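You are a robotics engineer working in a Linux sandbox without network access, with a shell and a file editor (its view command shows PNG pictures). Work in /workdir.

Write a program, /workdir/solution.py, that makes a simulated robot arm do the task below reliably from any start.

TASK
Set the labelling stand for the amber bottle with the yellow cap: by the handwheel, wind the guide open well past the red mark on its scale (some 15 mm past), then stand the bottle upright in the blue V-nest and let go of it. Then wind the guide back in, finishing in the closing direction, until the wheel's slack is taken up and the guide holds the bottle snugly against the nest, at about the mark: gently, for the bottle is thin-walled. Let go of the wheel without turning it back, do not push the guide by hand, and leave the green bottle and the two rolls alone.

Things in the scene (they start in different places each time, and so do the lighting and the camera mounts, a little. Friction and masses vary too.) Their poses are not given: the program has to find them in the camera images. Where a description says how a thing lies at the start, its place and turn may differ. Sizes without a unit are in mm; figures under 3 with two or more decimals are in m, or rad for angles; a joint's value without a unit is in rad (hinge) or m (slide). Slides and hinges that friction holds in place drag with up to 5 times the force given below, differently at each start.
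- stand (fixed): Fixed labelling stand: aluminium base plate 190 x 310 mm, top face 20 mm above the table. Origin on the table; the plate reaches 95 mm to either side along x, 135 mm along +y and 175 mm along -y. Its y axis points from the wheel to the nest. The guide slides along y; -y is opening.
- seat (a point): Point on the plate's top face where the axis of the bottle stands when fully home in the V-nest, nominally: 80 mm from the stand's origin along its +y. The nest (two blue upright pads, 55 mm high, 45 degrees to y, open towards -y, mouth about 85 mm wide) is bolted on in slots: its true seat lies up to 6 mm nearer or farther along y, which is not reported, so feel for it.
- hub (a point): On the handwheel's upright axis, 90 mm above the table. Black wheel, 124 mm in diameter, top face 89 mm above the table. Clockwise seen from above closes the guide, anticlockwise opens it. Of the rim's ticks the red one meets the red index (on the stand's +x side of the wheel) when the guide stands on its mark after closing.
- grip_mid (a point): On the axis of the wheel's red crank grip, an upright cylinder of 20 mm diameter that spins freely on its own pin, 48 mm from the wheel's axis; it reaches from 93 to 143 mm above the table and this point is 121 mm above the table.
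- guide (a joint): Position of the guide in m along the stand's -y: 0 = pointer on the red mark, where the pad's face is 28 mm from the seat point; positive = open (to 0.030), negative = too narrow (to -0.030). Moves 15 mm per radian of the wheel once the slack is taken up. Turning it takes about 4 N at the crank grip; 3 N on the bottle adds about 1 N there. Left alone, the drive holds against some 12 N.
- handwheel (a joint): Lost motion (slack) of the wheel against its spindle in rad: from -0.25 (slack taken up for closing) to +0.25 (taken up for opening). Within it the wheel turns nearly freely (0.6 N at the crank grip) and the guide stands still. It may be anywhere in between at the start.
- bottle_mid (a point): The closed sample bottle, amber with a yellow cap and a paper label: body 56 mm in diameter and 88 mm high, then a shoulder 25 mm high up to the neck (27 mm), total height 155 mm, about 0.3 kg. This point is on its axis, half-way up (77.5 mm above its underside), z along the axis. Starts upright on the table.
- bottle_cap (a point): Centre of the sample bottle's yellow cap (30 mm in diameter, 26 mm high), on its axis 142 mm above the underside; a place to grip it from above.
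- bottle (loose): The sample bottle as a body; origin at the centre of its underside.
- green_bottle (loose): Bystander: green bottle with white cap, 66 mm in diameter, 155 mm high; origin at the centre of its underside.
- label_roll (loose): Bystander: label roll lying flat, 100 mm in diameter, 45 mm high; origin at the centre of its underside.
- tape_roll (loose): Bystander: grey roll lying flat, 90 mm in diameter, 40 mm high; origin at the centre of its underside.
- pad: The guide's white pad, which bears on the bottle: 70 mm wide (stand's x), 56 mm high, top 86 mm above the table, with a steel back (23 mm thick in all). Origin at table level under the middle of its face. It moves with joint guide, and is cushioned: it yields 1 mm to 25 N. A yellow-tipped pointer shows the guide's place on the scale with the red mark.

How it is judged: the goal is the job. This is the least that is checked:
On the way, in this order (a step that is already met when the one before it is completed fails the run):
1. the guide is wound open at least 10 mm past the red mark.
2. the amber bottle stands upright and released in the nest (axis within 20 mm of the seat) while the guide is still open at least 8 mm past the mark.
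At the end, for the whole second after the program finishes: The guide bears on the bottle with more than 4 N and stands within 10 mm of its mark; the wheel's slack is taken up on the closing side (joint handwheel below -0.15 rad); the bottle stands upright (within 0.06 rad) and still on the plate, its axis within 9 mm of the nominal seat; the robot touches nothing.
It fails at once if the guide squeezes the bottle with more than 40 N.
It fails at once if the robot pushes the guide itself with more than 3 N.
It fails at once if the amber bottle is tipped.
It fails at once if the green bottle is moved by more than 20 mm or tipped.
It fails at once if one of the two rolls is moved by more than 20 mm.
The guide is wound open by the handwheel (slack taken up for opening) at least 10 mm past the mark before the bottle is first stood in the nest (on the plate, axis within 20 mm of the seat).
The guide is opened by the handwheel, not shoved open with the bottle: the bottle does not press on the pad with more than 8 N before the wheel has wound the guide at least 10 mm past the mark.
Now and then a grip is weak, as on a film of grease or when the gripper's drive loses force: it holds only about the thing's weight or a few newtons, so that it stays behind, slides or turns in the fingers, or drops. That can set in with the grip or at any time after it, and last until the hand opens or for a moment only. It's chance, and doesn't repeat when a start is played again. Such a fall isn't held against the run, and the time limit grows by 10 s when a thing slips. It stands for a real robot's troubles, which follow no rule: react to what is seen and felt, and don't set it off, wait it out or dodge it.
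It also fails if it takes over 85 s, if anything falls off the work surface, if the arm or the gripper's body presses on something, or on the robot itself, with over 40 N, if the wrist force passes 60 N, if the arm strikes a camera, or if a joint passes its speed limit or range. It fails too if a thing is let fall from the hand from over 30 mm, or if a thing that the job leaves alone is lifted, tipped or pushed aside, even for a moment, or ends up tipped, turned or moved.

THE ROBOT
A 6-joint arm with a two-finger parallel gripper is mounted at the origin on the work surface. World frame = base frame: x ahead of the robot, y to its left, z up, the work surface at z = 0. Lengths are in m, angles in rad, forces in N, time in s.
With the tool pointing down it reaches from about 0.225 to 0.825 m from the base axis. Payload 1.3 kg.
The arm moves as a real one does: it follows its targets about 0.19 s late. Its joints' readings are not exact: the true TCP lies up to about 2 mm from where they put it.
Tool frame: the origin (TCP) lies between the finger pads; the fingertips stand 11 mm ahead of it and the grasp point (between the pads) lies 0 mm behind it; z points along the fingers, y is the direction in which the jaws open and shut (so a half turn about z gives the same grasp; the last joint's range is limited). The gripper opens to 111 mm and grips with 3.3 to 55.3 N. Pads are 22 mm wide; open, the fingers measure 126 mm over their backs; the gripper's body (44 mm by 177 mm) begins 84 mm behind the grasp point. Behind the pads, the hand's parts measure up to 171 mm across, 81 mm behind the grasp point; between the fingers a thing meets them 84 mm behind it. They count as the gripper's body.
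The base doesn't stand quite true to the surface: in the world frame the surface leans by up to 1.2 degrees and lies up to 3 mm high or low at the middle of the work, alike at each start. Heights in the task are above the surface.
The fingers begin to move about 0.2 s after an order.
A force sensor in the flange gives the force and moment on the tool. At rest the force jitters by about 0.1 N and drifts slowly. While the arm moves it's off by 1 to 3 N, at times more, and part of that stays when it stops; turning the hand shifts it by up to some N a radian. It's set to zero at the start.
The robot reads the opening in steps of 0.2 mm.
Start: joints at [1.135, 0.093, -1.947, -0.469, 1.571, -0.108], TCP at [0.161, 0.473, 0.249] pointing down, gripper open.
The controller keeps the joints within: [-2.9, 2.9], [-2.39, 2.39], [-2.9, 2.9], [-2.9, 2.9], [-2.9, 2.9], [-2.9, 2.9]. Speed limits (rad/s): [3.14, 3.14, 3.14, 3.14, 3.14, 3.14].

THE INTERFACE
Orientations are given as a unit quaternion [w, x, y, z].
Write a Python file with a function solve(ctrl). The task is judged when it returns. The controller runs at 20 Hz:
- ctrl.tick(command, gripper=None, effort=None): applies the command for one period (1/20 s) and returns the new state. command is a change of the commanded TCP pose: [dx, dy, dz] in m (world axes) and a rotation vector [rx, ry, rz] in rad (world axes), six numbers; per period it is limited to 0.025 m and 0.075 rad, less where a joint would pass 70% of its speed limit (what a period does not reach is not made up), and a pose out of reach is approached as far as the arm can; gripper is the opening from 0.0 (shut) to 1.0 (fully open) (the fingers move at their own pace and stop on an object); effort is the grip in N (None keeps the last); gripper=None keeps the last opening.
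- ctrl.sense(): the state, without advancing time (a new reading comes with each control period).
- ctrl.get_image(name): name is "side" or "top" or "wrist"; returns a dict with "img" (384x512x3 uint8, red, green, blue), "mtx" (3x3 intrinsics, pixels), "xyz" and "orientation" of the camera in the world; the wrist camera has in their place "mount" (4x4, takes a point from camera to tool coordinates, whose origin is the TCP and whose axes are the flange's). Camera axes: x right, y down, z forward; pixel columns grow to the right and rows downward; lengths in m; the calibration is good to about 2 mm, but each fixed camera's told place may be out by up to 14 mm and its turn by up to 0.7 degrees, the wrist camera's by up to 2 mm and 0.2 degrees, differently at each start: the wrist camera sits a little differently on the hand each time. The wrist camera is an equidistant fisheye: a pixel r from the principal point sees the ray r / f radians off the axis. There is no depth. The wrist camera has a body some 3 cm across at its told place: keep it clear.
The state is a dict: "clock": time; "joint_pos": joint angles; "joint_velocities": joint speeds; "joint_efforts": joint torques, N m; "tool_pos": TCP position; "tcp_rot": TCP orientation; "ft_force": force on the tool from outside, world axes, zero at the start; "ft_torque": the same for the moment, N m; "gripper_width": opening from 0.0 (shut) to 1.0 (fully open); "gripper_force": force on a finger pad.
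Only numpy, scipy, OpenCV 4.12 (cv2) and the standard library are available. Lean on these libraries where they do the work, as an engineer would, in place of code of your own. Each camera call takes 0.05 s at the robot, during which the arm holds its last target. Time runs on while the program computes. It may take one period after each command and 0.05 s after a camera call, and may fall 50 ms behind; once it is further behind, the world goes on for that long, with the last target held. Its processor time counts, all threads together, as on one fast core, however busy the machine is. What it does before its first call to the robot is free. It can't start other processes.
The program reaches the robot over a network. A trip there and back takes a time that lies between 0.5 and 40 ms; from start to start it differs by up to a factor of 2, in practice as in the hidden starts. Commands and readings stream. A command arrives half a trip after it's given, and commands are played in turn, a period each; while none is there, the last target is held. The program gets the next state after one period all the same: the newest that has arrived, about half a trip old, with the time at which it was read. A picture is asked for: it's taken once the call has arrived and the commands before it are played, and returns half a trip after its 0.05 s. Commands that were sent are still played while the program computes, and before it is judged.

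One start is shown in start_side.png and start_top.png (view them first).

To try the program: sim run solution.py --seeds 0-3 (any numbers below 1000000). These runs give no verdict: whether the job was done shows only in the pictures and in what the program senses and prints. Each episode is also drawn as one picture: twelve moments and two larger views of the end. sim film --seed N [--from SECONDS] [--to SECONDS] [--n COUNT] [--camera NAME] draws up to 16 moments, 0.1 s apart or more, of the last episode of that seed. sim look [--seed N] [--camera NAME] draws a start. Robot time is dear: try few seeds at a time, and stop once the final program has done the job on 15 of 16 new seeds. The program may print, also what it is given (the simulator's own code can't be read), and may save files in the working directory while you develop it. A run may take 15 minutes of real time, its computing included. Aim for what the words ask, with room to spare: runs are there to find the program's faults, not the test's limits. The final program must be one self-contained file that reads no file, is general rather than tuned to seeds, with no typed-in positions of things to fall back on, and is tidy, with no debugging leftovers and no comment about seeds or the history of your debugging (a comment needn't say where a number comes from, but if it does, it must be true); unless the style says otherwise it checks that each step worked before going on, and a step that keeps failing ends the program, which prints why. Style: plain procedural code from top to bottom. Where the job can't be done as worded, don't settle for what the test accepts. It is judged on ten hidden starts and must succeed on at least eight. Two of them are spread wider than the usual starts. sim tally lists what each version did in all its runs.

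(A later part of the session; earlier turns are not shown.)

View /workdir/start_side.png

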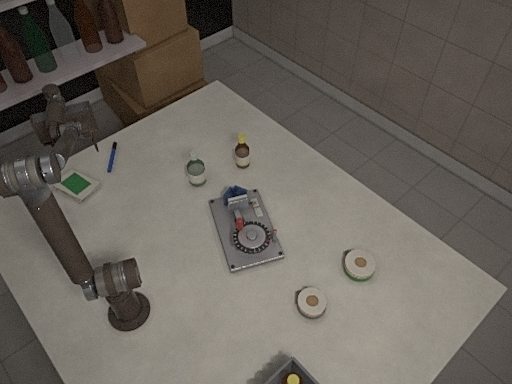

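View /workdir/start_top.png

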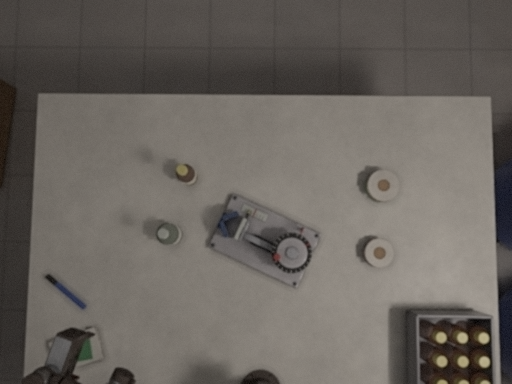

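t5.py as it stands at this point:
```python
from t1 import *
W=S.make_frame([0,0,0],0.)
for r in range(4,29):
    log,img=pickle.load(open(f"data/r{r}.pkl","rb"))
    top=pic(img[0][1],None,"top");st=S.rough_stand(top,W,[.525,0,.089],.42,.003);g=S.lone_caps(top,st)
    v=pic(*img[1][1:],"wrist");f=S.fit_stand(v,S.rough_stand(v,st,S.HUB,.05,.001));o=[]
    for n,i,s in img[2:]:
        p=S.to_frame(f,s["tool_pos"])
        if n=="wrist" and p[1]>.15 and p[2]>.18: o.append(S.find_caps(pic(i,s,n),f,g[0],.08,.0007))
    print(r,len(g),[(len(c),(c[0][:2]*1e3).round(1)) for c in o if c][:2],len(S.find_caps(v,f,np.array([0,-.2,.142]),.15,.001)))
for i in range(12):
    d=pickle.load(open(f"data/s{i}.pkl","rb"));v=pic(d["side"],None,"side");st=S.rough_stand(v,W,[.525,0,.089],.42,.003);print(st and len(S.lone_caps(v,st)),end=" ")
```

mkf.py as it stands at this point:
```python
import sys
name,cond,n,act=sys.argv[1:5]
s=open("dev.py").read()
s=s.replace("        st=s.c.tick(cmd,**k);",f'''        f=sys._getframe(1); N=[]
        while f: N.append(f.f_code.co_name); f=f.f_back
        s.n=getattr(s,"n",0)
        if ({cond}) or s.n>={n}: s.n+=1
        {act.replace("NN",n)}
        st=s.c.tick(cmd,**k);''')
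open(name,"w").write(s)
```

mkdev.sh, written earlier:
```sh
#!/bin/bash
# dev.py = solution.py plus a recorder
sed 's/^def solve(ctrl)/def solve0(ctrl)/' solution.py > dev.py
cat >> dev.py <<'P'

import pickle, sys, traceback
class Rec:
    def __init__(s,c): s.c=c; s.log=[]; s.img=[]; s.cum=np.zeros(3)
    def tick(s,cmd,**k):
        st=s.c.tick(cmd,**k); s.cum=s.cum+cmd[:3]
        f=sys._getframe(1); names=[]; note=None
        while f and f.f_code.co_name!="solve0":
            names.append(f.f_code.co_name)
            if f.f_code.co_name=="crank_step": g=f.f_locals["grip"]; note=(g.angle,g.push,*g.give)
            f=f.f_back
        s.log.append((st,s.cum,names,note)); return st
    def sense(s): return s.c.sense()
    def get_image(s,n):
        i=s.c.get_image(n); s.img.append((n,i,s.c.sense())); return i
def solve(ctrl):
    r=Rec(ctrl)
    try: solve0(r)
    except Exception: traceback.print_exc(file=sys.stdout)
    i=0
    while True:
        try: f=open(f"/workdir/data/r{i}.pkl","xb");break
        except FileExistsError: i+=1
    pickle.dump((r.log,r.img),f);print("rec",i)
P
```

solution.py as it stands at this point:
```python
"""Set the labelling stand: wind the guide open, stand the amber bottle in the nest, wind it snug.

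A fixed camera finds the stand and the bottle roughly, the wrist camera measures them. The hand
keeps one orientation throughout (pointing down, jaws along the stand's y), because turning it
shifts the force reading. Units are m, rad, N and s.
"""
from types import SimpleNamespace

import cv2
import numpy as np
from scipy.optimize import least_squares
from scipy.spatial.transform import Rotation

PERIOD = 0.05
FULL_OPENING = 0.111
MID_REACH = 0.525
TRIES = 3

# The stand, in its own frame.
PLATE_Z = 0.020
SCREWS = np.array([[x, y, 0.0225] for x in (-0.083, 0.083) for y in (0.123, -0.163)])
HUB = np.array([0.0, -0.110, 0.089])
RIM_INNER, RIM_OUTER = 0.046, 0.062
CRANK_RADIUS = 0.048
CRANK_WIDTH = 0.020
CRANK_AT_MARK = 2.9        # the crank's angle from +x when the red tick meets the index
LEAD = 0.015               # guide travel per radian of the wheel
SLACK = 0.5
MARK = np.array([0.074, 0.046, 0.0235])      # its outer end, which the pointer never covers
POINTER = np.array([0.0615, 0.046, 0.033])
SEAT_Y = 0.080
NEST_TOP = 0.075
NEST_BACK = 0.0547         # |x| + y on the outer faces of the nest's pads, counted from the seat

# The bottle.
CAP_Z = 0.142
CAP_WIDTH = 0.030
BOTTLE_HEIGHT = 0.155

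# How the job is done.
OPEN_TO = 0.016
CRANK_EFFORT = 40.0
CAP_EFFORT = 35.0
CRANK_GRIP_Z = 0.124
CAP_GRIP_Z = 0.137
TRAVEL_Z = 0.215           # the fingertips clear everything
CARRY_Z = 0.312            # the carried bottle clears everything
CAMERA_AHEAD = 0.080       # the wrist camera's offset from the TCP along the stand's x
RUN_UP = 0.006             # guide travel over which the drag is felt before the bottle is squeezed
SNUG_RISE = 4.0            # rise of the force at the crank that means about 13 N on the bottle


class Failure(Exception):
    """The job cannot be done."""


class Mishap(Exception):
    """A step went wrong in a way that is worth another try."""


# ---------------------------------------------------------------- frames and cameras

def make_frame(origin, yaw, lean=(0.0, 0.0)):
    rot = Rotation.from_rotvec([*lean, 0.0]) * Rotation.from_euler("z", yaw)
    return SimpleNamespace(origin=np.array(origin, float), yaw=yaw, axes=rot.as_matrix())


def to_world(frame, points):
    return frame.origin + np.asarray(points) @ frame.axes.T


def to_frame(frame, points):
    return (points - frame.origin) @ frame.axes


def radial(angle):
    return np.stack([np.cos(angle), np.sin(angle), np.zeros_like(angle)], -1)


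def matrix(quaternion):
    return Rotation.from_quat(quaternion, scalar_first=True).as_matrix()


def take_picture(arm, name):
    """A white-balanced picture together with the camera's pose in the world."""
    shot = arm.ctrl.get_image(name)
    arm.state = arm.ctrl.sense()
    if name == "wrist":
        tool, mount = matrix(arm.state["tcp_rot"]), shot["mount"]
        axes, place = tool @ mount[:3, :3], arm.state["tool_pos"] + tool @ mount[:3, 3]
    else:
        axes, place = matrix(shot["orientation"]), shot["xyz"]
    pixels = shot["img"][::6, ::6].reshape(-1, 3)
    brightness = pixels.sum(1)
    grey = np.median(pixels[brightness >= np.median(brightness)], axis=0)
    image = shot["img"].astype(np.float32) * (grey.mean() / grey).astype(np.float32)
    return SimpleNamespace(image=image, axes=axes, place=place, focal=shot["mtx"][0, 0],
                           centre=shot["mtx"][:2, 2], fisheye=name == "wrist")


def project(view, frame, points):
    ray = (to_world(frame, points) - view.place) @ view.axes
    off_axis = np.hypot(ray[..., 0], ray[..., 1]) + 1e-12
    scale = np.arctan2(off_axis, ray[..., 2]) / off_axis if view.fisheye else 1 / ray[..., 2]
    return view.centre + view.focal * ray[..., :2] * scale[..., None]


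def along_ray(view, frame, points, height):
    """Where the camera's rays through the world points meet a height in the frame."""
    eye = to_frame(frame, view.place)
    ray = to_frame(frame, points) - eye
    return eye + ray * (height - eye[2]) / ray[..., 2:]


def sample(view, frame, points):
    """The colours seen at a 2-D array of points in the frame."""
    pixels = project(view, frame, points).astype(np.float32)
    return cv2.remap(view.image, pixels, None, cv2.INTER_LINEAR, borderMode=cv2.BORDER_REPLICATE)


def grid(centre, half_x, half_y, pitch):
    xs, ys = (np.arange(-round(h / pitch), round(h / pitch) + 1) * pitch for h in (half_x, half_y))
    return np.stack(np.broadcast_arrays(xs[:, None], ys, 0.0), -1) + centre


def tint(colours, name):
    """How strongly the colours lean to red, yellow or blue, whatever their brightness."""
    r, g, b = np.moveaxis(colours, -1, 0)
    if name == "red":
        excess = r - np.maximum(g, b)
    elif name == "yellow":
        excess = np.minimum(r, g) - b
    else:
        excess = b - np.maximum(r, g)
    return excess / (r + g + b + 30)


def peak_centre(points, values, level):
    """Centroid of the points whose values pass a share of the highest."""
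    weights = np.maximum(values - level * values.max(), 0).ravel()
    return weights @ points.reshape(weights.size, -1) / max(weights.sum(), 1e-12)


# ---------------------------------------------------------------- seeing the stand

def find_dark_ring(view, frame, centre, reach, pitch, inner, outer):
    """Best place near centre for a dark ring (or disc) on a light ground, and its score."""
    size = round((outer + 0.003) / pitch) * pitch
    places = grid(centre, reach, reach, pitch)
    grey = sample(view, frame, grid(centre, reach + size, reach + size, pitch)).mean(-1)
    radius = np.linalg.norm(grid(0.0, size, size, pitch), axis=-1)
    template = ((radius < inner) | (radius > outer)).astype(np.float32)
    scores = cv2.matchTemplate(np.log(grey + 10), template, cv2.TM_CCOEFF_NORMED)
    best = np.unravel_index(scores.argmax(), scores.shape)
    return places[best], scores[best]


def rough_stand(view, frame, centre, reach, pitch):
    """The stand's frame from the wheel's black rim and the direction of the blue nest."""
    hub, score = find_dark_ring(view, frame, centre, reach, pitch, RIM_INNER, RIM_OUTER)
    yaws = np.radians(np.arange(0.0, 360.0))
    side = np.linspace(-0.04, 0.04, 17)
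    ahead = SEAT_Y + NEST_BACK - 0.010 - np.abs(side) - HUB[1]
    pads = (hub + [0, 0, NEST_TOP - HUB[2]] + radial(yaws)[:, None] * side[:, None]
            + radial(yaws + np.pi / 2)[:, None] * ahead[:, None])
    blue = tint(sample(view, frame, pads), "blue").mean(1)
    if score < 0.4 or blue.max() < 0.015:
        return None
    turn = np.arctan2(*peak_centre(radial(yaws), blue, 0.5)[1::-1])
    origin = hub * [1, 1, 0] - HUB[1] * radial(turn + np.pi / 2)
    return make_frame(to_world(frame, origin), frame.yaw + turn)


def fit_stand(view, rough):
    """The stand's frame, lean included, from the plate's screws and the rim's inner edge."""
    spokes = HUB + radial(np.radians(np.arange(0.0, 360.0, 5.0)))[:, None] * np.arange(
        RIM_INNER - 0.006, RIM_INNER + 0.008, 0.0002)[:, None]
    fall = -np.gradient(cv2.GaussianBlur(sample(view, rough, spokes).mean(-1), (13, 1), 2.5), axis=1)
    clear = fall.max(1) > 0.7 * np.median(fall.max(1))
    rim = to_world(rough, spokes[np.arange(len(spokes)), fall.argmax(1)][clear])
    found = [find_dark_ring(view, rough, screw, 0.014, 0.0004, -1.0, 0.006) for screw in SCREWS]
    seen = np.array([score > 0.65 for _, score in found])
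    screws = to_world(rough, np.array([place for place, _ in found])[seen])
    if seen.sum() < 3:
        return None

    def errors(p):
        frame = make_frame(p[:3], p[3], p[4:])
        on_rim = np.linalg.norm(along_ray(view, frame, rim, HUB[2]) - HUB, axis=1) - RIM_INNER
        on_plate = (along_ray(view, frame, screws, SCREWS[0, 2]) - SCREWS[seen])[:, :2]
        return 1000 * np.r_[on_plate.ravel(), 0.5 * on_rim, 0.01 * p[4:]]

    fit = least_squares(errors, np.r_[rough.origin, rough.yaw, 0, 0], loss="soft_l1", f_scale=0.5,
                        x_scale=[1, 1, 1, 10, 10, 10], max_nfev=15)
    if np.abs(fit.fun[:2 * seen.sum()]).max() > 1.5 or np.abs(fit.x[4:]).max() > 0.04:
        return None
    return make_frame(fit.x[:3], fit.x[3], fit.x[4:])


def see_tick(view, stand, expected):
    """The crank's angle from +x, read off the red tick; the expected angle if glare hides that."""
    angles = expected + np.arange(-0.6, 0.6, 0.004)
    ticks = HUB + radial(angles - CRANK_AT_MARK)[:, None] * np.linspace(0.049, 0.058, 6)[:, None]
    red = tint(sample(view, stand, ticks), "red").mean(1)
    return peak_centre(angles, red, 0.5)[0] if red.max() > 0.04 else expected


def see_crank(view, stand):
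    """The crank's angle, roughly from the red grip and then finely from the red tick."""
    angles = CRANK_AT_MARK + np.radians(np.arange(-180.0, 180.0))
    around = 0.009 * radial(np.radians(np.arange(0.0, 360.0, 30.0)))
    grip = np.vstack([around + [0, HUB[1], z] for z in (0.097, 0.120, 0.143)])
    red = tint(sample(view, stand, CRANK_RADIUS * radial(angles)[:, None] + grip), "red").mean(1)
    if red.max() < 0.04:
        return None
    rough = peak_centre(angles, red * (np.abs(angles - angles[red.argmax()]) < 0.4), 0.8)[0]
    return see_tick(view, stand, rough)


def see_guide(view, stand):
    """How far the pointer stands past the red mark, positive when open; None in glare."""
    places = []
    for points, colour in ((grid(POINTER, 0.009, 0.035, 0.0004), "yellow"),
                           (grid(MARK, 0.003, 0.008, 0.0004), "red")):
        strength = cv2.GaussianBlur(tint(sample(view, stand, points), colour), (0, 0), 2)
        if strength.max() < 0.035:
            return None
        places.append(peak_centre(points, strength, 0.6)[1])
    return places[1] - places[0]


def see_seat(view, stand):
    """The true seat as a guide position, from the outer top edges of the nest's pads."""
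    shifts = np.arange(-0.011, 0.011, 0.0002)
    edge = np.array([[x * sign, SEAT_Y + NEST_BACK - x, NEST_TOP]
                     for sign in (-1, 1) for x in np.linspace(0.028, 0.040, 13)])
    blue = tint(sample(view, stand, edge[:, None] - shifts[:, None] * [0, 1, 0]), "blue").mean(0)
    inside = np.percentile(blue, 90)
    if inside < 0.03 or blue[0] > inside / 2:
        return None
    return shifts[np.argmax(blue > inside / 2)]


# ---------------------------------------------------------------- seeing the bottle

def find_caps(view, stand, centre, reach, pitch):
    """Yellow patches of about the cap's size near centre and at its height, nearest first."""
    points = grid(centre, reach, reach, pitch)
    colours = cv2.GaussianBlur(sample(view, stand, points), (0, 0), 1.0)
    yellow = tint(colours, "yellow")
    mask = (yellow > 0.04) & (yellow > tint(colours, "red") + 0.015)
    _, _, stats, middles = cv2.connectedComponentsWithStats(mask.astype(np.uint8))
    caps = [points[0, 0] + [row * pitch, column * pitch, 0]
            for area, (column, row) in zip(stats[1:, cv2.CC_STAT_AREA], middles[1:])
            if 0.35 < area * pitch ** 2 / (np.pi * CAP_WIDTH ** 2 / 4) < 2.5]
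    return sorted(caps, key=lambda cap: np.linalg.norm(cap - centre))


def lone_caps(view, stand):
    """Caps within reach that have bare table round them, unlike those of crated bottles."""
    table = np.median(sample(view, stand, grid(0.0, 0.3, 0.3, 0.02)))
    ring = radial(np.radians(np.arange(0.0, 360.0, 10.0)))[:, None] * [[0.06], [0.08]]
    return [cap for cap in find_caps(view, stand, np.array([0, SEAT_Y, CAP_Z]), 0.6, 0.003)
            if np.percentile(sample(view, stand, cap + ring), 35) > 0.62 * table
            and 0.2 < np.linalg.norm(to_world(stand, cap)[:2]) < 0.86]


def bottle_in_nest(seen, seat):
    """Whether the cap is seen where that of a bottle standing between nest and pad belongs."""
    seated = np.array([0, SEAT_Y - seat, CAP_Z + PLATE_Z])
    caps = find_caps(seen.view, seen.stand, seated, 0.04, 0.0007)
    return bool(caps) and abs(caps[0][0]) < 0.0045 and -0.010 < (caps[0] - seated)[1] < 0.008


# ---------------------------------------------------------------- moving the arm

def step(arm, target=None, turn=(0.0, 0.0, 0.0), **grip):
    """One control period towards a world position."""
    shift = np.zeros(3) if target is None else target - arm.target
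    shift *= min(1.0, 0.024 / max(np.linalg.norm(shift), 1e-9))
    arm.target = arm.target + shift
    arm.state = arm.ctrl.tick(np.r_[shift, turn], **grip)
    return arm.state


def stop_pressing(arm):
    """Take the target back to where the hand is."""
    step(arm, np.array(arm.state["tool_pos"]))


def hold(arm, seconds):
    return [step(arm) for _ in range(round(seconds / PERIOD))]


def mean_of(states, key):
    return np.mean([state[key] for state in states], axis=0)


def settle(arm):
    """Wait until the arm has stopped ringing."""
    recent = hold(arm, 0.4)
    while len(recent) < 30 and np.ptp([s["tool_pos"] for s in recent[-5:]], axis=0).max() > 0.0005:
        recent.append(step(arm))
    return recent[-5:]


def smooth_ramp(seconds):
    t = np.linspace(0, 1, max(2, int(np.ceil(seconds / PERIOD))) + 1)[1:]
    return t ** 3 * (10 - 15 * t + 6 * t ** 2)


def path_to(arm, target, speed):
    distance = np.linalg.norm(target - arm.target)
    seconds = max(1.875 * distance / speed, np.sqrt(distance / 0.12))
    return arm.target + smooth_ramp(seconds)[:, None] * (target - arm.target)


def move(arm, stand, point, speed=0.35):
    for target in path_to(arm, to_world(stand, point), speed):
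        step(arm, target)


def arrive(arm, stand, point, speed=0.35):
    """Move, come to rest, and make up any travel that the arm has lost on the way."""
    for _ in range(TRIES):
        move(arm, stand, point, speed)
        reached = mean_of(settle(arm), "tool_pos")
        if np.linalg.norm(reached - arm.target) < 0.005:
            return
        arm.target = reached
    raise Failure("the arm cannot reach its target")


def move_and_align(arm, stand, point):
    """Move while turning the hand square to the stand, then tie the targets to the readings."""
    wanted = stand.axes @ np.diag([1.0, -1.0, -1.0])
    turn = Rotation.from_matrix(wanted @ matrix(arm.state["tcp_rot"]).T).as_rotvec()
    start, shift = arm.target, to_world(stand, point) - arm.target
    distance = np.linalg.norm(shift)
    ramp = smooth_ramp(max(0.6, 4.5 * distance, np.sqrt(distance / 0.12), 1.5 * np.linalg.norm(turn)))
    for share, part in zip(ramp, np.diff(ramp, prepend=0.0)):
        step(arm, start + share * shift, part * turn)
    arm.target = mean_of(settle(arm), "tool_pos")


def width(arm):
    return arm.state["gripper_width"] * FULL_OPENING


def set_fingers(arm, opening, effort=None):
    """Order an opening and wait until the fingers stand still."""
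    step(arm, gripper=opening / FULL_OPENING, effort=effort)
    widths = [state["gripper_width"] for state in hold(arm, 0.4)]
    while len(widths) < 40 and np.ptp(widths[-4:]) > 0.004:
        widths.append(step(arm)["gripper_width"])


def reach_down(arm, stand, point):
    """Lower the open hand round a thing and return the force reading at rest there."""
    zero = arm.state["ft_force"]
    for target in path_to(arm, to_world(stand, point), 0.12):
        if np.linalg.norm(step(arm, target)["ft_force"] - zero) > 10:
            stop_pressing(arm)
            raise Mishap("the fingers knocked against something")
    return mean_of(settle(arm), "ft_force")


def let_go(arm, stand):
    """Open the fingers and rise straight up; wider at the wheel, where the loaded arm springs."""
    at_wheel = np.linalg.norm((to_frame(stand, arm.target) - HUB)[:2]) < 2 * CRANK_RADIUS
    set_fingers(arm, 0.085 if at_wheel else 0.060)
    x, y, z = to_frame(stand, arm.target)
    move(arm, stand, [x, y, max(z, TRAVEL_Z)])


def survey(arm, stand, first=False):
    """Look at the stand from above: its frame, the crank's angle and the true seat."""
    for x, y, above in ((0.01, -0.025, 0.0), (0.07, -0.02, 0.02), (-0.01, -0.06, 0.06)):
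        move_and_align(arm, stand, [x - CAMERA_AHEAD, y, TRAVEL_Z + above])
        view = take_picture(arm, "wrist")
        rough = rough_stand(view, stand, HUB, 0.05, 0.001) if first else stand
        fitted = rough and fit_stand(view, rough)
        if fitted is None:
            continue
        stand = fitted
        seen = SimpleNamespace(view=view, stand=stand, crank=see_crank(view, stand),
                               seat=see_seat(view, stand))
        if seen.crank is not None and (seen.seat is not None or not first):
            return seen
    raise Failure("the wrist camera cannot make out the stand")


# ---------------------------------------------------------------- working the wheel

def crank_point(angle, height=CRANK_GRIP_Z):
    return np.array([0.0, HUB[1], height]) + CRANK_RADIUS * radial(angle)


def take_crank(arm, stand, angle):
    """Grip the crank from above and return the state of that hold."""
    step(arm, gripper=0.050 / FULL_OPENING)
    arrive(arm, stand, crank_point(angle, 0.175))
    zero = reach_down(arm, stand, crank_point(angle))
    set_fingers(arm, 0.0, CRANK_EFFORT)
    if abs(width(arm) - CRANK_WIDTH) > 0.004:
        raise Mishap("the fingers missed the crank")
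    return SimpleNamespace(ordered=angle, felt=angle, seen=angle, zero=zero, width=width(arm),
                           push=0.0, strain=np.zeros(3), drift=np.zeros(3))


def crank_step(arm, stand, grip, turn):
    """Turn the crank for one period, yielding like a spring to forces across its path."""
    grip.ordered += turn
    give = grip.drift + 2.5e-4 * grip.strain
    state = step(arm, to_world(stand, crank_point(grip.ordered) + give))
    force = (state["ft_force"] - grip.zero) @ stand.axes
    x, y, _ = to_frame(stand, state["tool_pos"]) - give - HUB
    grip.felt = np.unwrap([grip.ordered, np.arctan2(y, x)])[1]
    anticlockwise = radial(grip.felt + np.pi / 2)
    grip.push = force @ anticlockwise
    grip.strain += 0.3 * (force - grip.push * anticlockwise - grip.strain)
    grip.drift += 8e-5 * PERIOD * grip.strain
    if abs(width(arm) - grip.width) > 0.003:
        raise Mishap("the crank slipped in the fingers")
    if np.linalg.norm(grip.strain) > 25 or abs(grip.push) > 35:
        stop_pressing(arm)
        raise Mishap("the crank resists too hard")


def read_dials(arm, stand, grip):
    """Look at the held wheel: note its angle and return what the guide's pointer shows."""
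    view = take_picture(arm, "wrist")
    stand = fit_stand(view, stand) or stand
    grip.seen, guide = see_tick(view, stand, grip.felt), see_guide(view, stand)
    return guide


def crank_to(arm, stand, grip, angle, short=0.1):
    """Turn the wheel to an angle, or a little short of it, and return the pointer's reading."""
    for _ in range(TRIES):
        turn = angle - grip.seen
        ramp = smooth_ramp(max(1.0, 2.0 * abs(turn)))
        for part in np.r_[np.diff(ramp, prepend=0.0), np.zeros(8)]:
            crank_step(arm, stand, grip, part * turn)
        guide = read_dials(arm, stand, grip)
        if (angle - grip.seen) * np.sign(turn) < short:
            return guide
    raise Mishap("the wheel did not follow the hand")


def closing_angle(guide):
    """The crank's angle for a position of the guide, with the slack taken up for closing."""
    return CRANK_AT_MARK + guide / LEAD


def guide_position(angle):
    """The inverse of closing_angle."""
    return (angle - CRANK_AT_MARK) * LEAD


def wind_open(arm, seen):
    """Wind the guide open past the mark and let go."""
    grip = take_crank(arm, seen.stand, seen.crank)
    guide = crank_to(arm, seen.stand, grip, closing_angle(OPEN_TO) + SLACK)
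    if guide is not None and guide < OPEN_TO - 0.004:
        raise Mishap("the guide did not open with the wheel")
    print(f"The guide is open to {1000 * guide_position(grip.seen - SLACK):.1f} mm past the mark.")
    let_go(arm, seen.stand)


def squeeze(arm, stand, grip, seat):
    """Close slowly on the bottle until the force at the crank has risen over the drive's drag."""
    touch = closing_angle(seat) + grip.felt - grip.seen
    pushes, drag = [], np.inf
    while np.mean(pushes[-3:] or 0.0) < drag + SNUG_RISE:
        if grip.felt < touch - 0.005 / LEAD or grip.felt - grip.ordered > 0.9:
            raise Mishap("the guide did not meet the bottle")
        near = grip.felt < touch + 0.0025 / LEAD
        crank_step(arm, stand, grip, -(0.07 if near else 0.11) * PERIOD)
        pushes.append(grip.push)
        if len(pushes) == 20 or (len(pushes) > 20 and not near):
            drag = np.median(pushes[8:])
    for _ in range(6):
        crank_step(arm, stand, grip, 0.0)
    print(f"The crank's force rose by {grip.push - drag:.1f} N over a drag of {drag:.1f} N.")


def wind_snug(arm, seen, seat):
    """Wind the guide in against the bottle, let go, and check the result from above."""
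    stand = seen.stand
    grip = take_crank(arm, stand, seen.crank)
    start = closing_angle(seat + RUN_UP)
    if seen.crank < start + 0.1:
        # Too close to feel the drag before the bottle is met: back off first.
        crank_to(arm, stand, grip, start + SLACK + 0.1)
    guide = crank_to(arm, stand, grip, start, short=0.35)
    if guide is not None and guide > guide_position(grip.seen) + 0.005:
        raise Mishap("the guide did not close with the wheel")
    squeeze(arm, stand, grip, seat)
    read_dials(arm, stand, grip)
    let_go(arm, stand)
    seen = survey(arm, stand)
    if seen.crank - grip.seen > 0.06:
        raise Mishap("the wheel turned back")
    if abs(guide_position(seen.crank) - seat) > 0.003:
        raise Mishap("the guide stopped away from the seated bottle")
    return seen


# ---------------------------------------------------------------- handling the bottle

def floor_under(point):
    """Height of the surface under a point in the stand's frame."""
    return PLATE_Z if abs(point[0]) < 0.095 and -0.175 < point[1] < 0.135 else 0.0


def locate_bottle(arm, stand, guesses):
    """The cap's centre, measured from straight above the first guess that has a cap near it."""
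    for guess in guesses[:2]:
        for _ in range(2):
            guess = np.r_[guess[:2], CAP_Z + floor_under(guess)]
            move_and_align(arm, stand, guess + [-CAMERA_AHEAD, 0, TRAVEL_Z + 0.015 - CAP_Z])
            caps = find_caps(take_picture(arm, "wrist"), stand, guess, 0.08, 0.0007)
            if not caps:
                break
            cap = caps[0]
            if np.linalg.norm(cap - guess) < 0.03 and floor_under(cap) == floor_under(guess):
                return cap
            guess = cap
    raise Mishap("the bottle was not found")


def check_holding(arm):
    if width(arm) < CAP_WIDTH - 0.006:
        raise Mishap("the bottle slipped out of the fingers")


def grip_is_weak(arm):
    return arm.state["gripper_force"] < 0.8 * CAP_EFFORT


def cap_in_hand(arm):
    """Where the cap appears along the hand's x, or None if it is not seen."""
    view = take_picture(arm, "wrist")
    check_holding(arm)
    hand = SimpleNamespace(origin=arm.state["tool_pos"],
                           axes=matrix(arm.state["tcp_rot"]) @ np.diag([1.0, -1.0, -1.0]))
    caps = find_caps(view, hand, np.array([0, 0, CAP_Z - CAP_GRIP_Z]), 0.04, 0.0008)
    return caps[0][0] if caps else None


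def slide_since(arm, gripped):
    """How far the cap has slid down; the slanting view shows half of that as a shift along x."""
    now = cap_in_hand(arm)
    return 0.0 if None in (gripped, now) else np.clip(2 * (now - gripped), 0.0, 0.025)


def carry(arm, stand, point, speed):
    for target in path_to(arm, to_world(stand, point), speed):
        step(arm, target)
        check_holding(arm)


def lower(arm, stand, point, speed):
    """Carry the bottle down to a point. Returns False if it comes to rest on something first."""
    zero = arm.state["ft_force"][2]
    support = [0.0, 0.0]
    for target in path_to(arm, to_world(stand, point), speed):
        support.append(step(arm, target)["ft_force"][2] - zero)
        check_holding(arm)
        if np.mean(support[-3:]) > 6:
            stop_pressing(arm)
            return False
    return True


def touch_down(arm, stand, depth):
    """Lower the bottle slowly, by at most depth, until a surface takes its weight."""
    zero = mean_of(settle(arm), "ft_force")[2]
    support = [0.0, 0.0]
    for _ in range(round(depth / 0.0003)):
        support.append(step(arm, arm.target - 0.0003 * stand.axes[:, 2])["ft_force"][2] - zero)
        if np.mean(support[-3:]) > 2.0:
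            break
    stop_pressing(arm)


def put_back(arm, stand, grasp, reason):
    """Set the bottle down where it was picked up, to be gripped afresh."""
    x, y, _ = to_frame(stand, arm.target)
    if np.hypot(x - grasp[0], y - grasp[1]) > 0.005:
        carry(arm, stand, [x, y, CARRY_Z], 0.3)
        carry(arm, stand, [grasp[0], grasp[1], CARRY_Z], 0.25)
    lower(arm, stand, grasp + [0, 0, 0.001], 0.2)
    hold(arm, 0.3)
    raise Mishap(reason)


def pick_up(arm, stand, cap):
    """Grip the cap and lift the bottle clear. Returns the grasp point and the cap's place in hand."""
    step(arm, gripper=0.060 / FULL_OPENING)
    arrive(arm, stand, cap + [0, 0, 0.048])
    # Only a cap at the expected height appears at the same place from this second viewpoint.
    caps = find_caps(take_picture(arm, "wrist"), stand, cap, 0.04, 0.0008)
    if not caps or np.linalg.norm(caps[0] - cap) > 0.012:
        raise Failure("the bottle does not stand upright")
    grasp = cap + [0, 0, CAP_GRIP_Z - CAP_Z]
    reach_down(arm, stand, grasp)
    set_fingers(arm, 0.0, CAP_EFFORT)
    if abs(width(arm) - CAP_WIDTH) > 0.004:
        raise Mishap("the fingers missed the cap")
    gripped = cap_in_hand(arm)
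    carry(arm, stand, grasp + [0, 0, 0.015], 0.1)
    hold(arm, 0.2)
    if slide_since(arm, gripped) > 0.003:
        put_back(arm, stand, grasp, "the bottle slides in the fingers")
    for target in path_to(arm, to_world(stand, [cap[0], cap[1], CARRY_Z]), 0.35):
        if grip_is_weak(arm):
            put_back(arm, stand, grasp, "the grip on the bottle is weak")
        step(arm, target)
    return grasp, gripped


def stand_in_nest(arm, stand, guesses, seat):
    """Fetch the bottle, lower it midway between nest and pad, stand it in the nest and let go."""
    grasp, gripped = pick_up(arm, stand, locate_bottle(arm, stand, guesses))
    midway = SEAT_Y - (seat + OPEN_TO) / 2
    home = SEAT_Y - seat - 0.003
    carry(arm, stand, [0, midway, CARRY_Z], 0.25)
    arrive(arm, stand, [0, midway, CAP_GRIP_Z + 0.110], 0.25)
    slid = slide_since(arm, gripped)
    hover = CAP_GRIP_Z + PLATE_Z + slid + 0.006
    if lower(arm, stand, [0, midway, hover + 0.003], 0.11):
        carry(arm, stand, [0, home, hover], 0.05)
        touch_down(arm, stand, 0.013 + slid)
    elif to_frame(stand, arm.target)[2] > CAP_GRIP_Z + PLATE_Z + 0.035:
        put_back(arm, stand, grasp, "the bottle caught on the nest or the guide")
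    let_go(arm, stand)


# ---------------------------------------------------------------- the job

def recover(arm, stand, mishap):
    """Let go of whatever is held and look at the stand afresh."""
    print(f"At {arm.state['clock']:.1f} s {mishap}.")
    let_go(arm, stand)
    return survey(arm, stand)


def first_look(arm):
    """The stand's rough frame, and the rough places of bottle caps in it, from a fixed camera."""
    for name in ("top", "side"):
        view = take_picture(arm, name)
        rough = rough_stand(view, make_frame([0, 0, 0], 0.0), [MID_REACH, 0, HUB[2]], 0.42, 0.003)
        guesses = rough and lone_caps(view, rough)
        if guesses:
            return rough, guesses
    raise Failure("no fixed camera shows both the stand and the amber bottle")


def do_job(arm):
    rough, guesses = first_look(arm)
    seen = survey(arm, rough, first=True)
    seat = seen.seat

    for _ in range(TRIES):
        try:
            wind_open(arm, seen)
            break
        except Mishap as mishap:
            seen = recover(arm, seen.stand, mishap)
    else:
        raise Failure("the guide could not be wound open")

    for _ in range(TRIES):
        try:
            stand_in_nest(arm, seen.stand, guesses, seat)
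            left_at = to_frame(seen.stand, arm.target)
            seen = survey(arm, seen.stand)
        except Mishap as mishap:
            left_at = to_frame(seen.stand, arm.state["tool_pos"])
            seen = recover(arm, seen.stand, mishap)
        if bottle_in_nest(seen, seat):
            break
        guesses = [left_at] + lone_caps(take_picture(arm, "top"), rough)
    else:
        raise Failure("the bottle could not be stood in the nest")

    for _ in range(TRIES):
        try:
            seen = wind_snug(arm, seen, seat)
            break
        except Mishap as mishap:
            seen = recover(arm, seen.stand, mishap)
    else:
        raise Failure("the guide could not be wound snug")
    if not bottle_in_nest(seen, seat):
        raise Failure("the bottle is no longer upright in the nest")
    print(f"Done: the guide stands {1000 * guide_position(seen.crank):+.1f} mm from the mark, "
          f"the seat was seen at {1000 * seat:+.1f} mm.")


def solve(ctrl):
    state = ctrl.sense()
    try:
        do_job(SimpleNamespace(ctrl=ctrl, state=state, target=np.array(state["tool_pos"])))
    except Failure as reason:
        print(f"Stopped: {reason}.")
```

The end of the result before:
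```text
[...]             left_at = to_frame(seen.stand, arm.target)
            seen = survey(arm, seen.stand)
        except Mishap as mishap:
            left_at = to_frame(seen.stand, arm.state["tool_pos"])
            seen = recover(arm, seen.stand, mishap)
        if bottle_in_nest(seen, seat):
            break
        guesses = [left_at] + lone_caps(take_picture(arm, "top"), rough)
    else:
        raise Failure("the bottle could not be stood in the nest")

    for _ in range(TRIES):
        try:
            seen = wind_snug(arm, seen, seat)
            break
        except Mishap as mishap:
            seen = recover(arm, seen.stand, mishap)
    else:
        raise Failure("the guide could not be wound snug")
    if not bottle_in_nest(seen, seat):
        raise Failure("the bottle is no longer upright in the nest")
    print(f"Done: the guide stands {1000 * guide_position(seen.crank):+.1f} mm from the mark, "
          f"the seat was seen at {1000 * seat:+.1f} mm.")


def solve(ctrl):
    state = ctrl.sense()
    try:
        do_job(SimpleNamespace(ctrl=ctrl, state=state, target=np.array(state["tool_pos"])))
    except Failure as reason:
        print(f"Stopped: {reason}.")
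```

```bash
cd /workdir; python3 - <<'E'
s=open("solution.py").read()
s=s.replace("yellow > 0.04)","yellow > 0.05)")
s=s.replace('''    ramp = smooth_ramp(max(0.6, 4.5 * distance, np.sqrt(distance / 0.12), 1.5 * np.linalg.norm(turn)))
''','''    seconds = max(0.6, 4.5 * distance, np.sqrt(distance / 0.12), 1.5 * np.linalg.norm(turn))
    ramp = smooth_ramp(seconds)
''').replace("Returns the grasp point and the cap's place in hand.","Returns the grasp point and cap_in_hand there.")
open("solution.py","w").write(s)
E
sed -i 's/p\[1\]>.15/p[1]>.12/' t5.py; python3 t5.py | cut -c1-60 | tr '\n' ';'; echo; ./mkdev.sh
DROP='k=dict(gripper=.36) if s.n==NN else dict(gripper=0.) if s.n==NN+4 else k'
python3 mkf.py f2.py '"lower" in N and "put_back" not in N' 12 "$DROP"
python3 mkf.py f3.py 'N[:2]==["step","pick_up"] and not k' 10 'k=dict(effort=20.) if s.n==NN else k'
(sim run f2.py --seeds 32 >o2 & sim run f3.py --seeds 33 >o3 ; wait); cat o2 o3
```

```text
4 1 [(1, array([-202.6,  194.1])), (1, array([-205.6,  194.4;5 1 [(1, array([-59. , 271.2])), (1, array([-60.3, 271.6]))];6 1 [(1, array([146.7, 260.3])), (1, array([144.3, 260. ]))];7 1 [(1, array([ 54.8, 200.9])), (1, array([ 53.3, 200.7]))];8 1 [(1, array([-178. ,  194.6])), (1, array([-178.7,  194.7;9 1 [(1, array([ 36.8, 328.9])), (1, array([ 32.9, 328.5]))];10 1 [] 0;11 1 [(1, array([101.8, 200.1])), (1, array([ 99.9, 200.7]));12 1 [(1, array([-45.8, 292.5])), (1, array([-47.5, 292.7]));13 1 [(1, array([-132.4,  240.2])), (1, array([-134.4,  240.;14 1 [(1, array([130.4, 250.1])), (1, array([127.5, 249.9]));15 1 [(1, array([-207.2,  372.4])), (1, array([-208.2,  372.;16 1 [(1, array([121.4, 434.5])), (1, array([117.4, 434.2]));17 1 [(1, array([-183. ,  215.7])), (1, array([-187.1,  217.;18 1 [(1, array([112.4, 323.6])), (1, array([110.3, 323.3]));19 1 [(1, array([-216.9,  306.8])), (1, array([-219.7,  308.;20 1 [(1, array([ 54.5, 200.6])), (1, array([ 52.7, 201. ]));21 1 [(1, array([-41.8, 193.7])), (1, array([-43.4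, 193.7]));22 1 [(1, array([-21.4, 346. ])), (1, array([-21.9, 345.5]));23 1 [(1, array([-200.2,  238. ])), (1, array([-201.6,  238.;24 1 [(1, array([-435.5,  281.4])), (1, array([-439.2,  283.;25 1 [(1, array([-166.3,  160.3])), (1, array([-167.1,  160.;26 1 [(1, array([ 69.1, 233.8])), (1, array([ 68.1, 234. ]));27 1 [] 0;28 1 [(1, array([-89.1, 270.9])), (1, array([-91.2, 271. ]));1 1 1 1 1 1 1 0 1 1 1 1 ;
seed 32: ran (65.1 s, 0.06 s of it while the program computed)
  peaks (forces smoothed over 0.04 s; joint_speed as a share of its limit): {'wrist_N': 10.72, 'joint_speed': 0.32}
  printed:
    The guide is open to 16.0 mm past the mark.
    At 25.8 s the bottle slipped out of the fingers.
    The crank's force rose by 4.3 N over a drag of 5.2 N.
    Done: the guide stands -6.9 mm from the mark, the seat was seen at -6.2 mm.
    rec 29
seed 32 drawn, picture: /workdir/pics/film_54_32.png
1 run
seed 33: ran (75.92 s, 0.06 s of it while the program computed)
  peaks (forces smoothed over 0.04 s; joint_speed as a share of its limit): {'wrist_N': 11.08, 'joint_speed': 0.31}
  printed:
    The guide is open to 15.8 mm past the mark.
    At 23.7 s the grip on the bottle is weak.
    At 35.3 s the bottle slides in the fingers.
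    The crank's force rose by 4.4 N over a drag of 4.8 N.
    Done: the guide stands +0.4 mm from the mark, the seat was seen at +1.4 mm.
    rec 30
seed 33 drawn, picture: /workdir/pics/film_53_33.png
1 run
```

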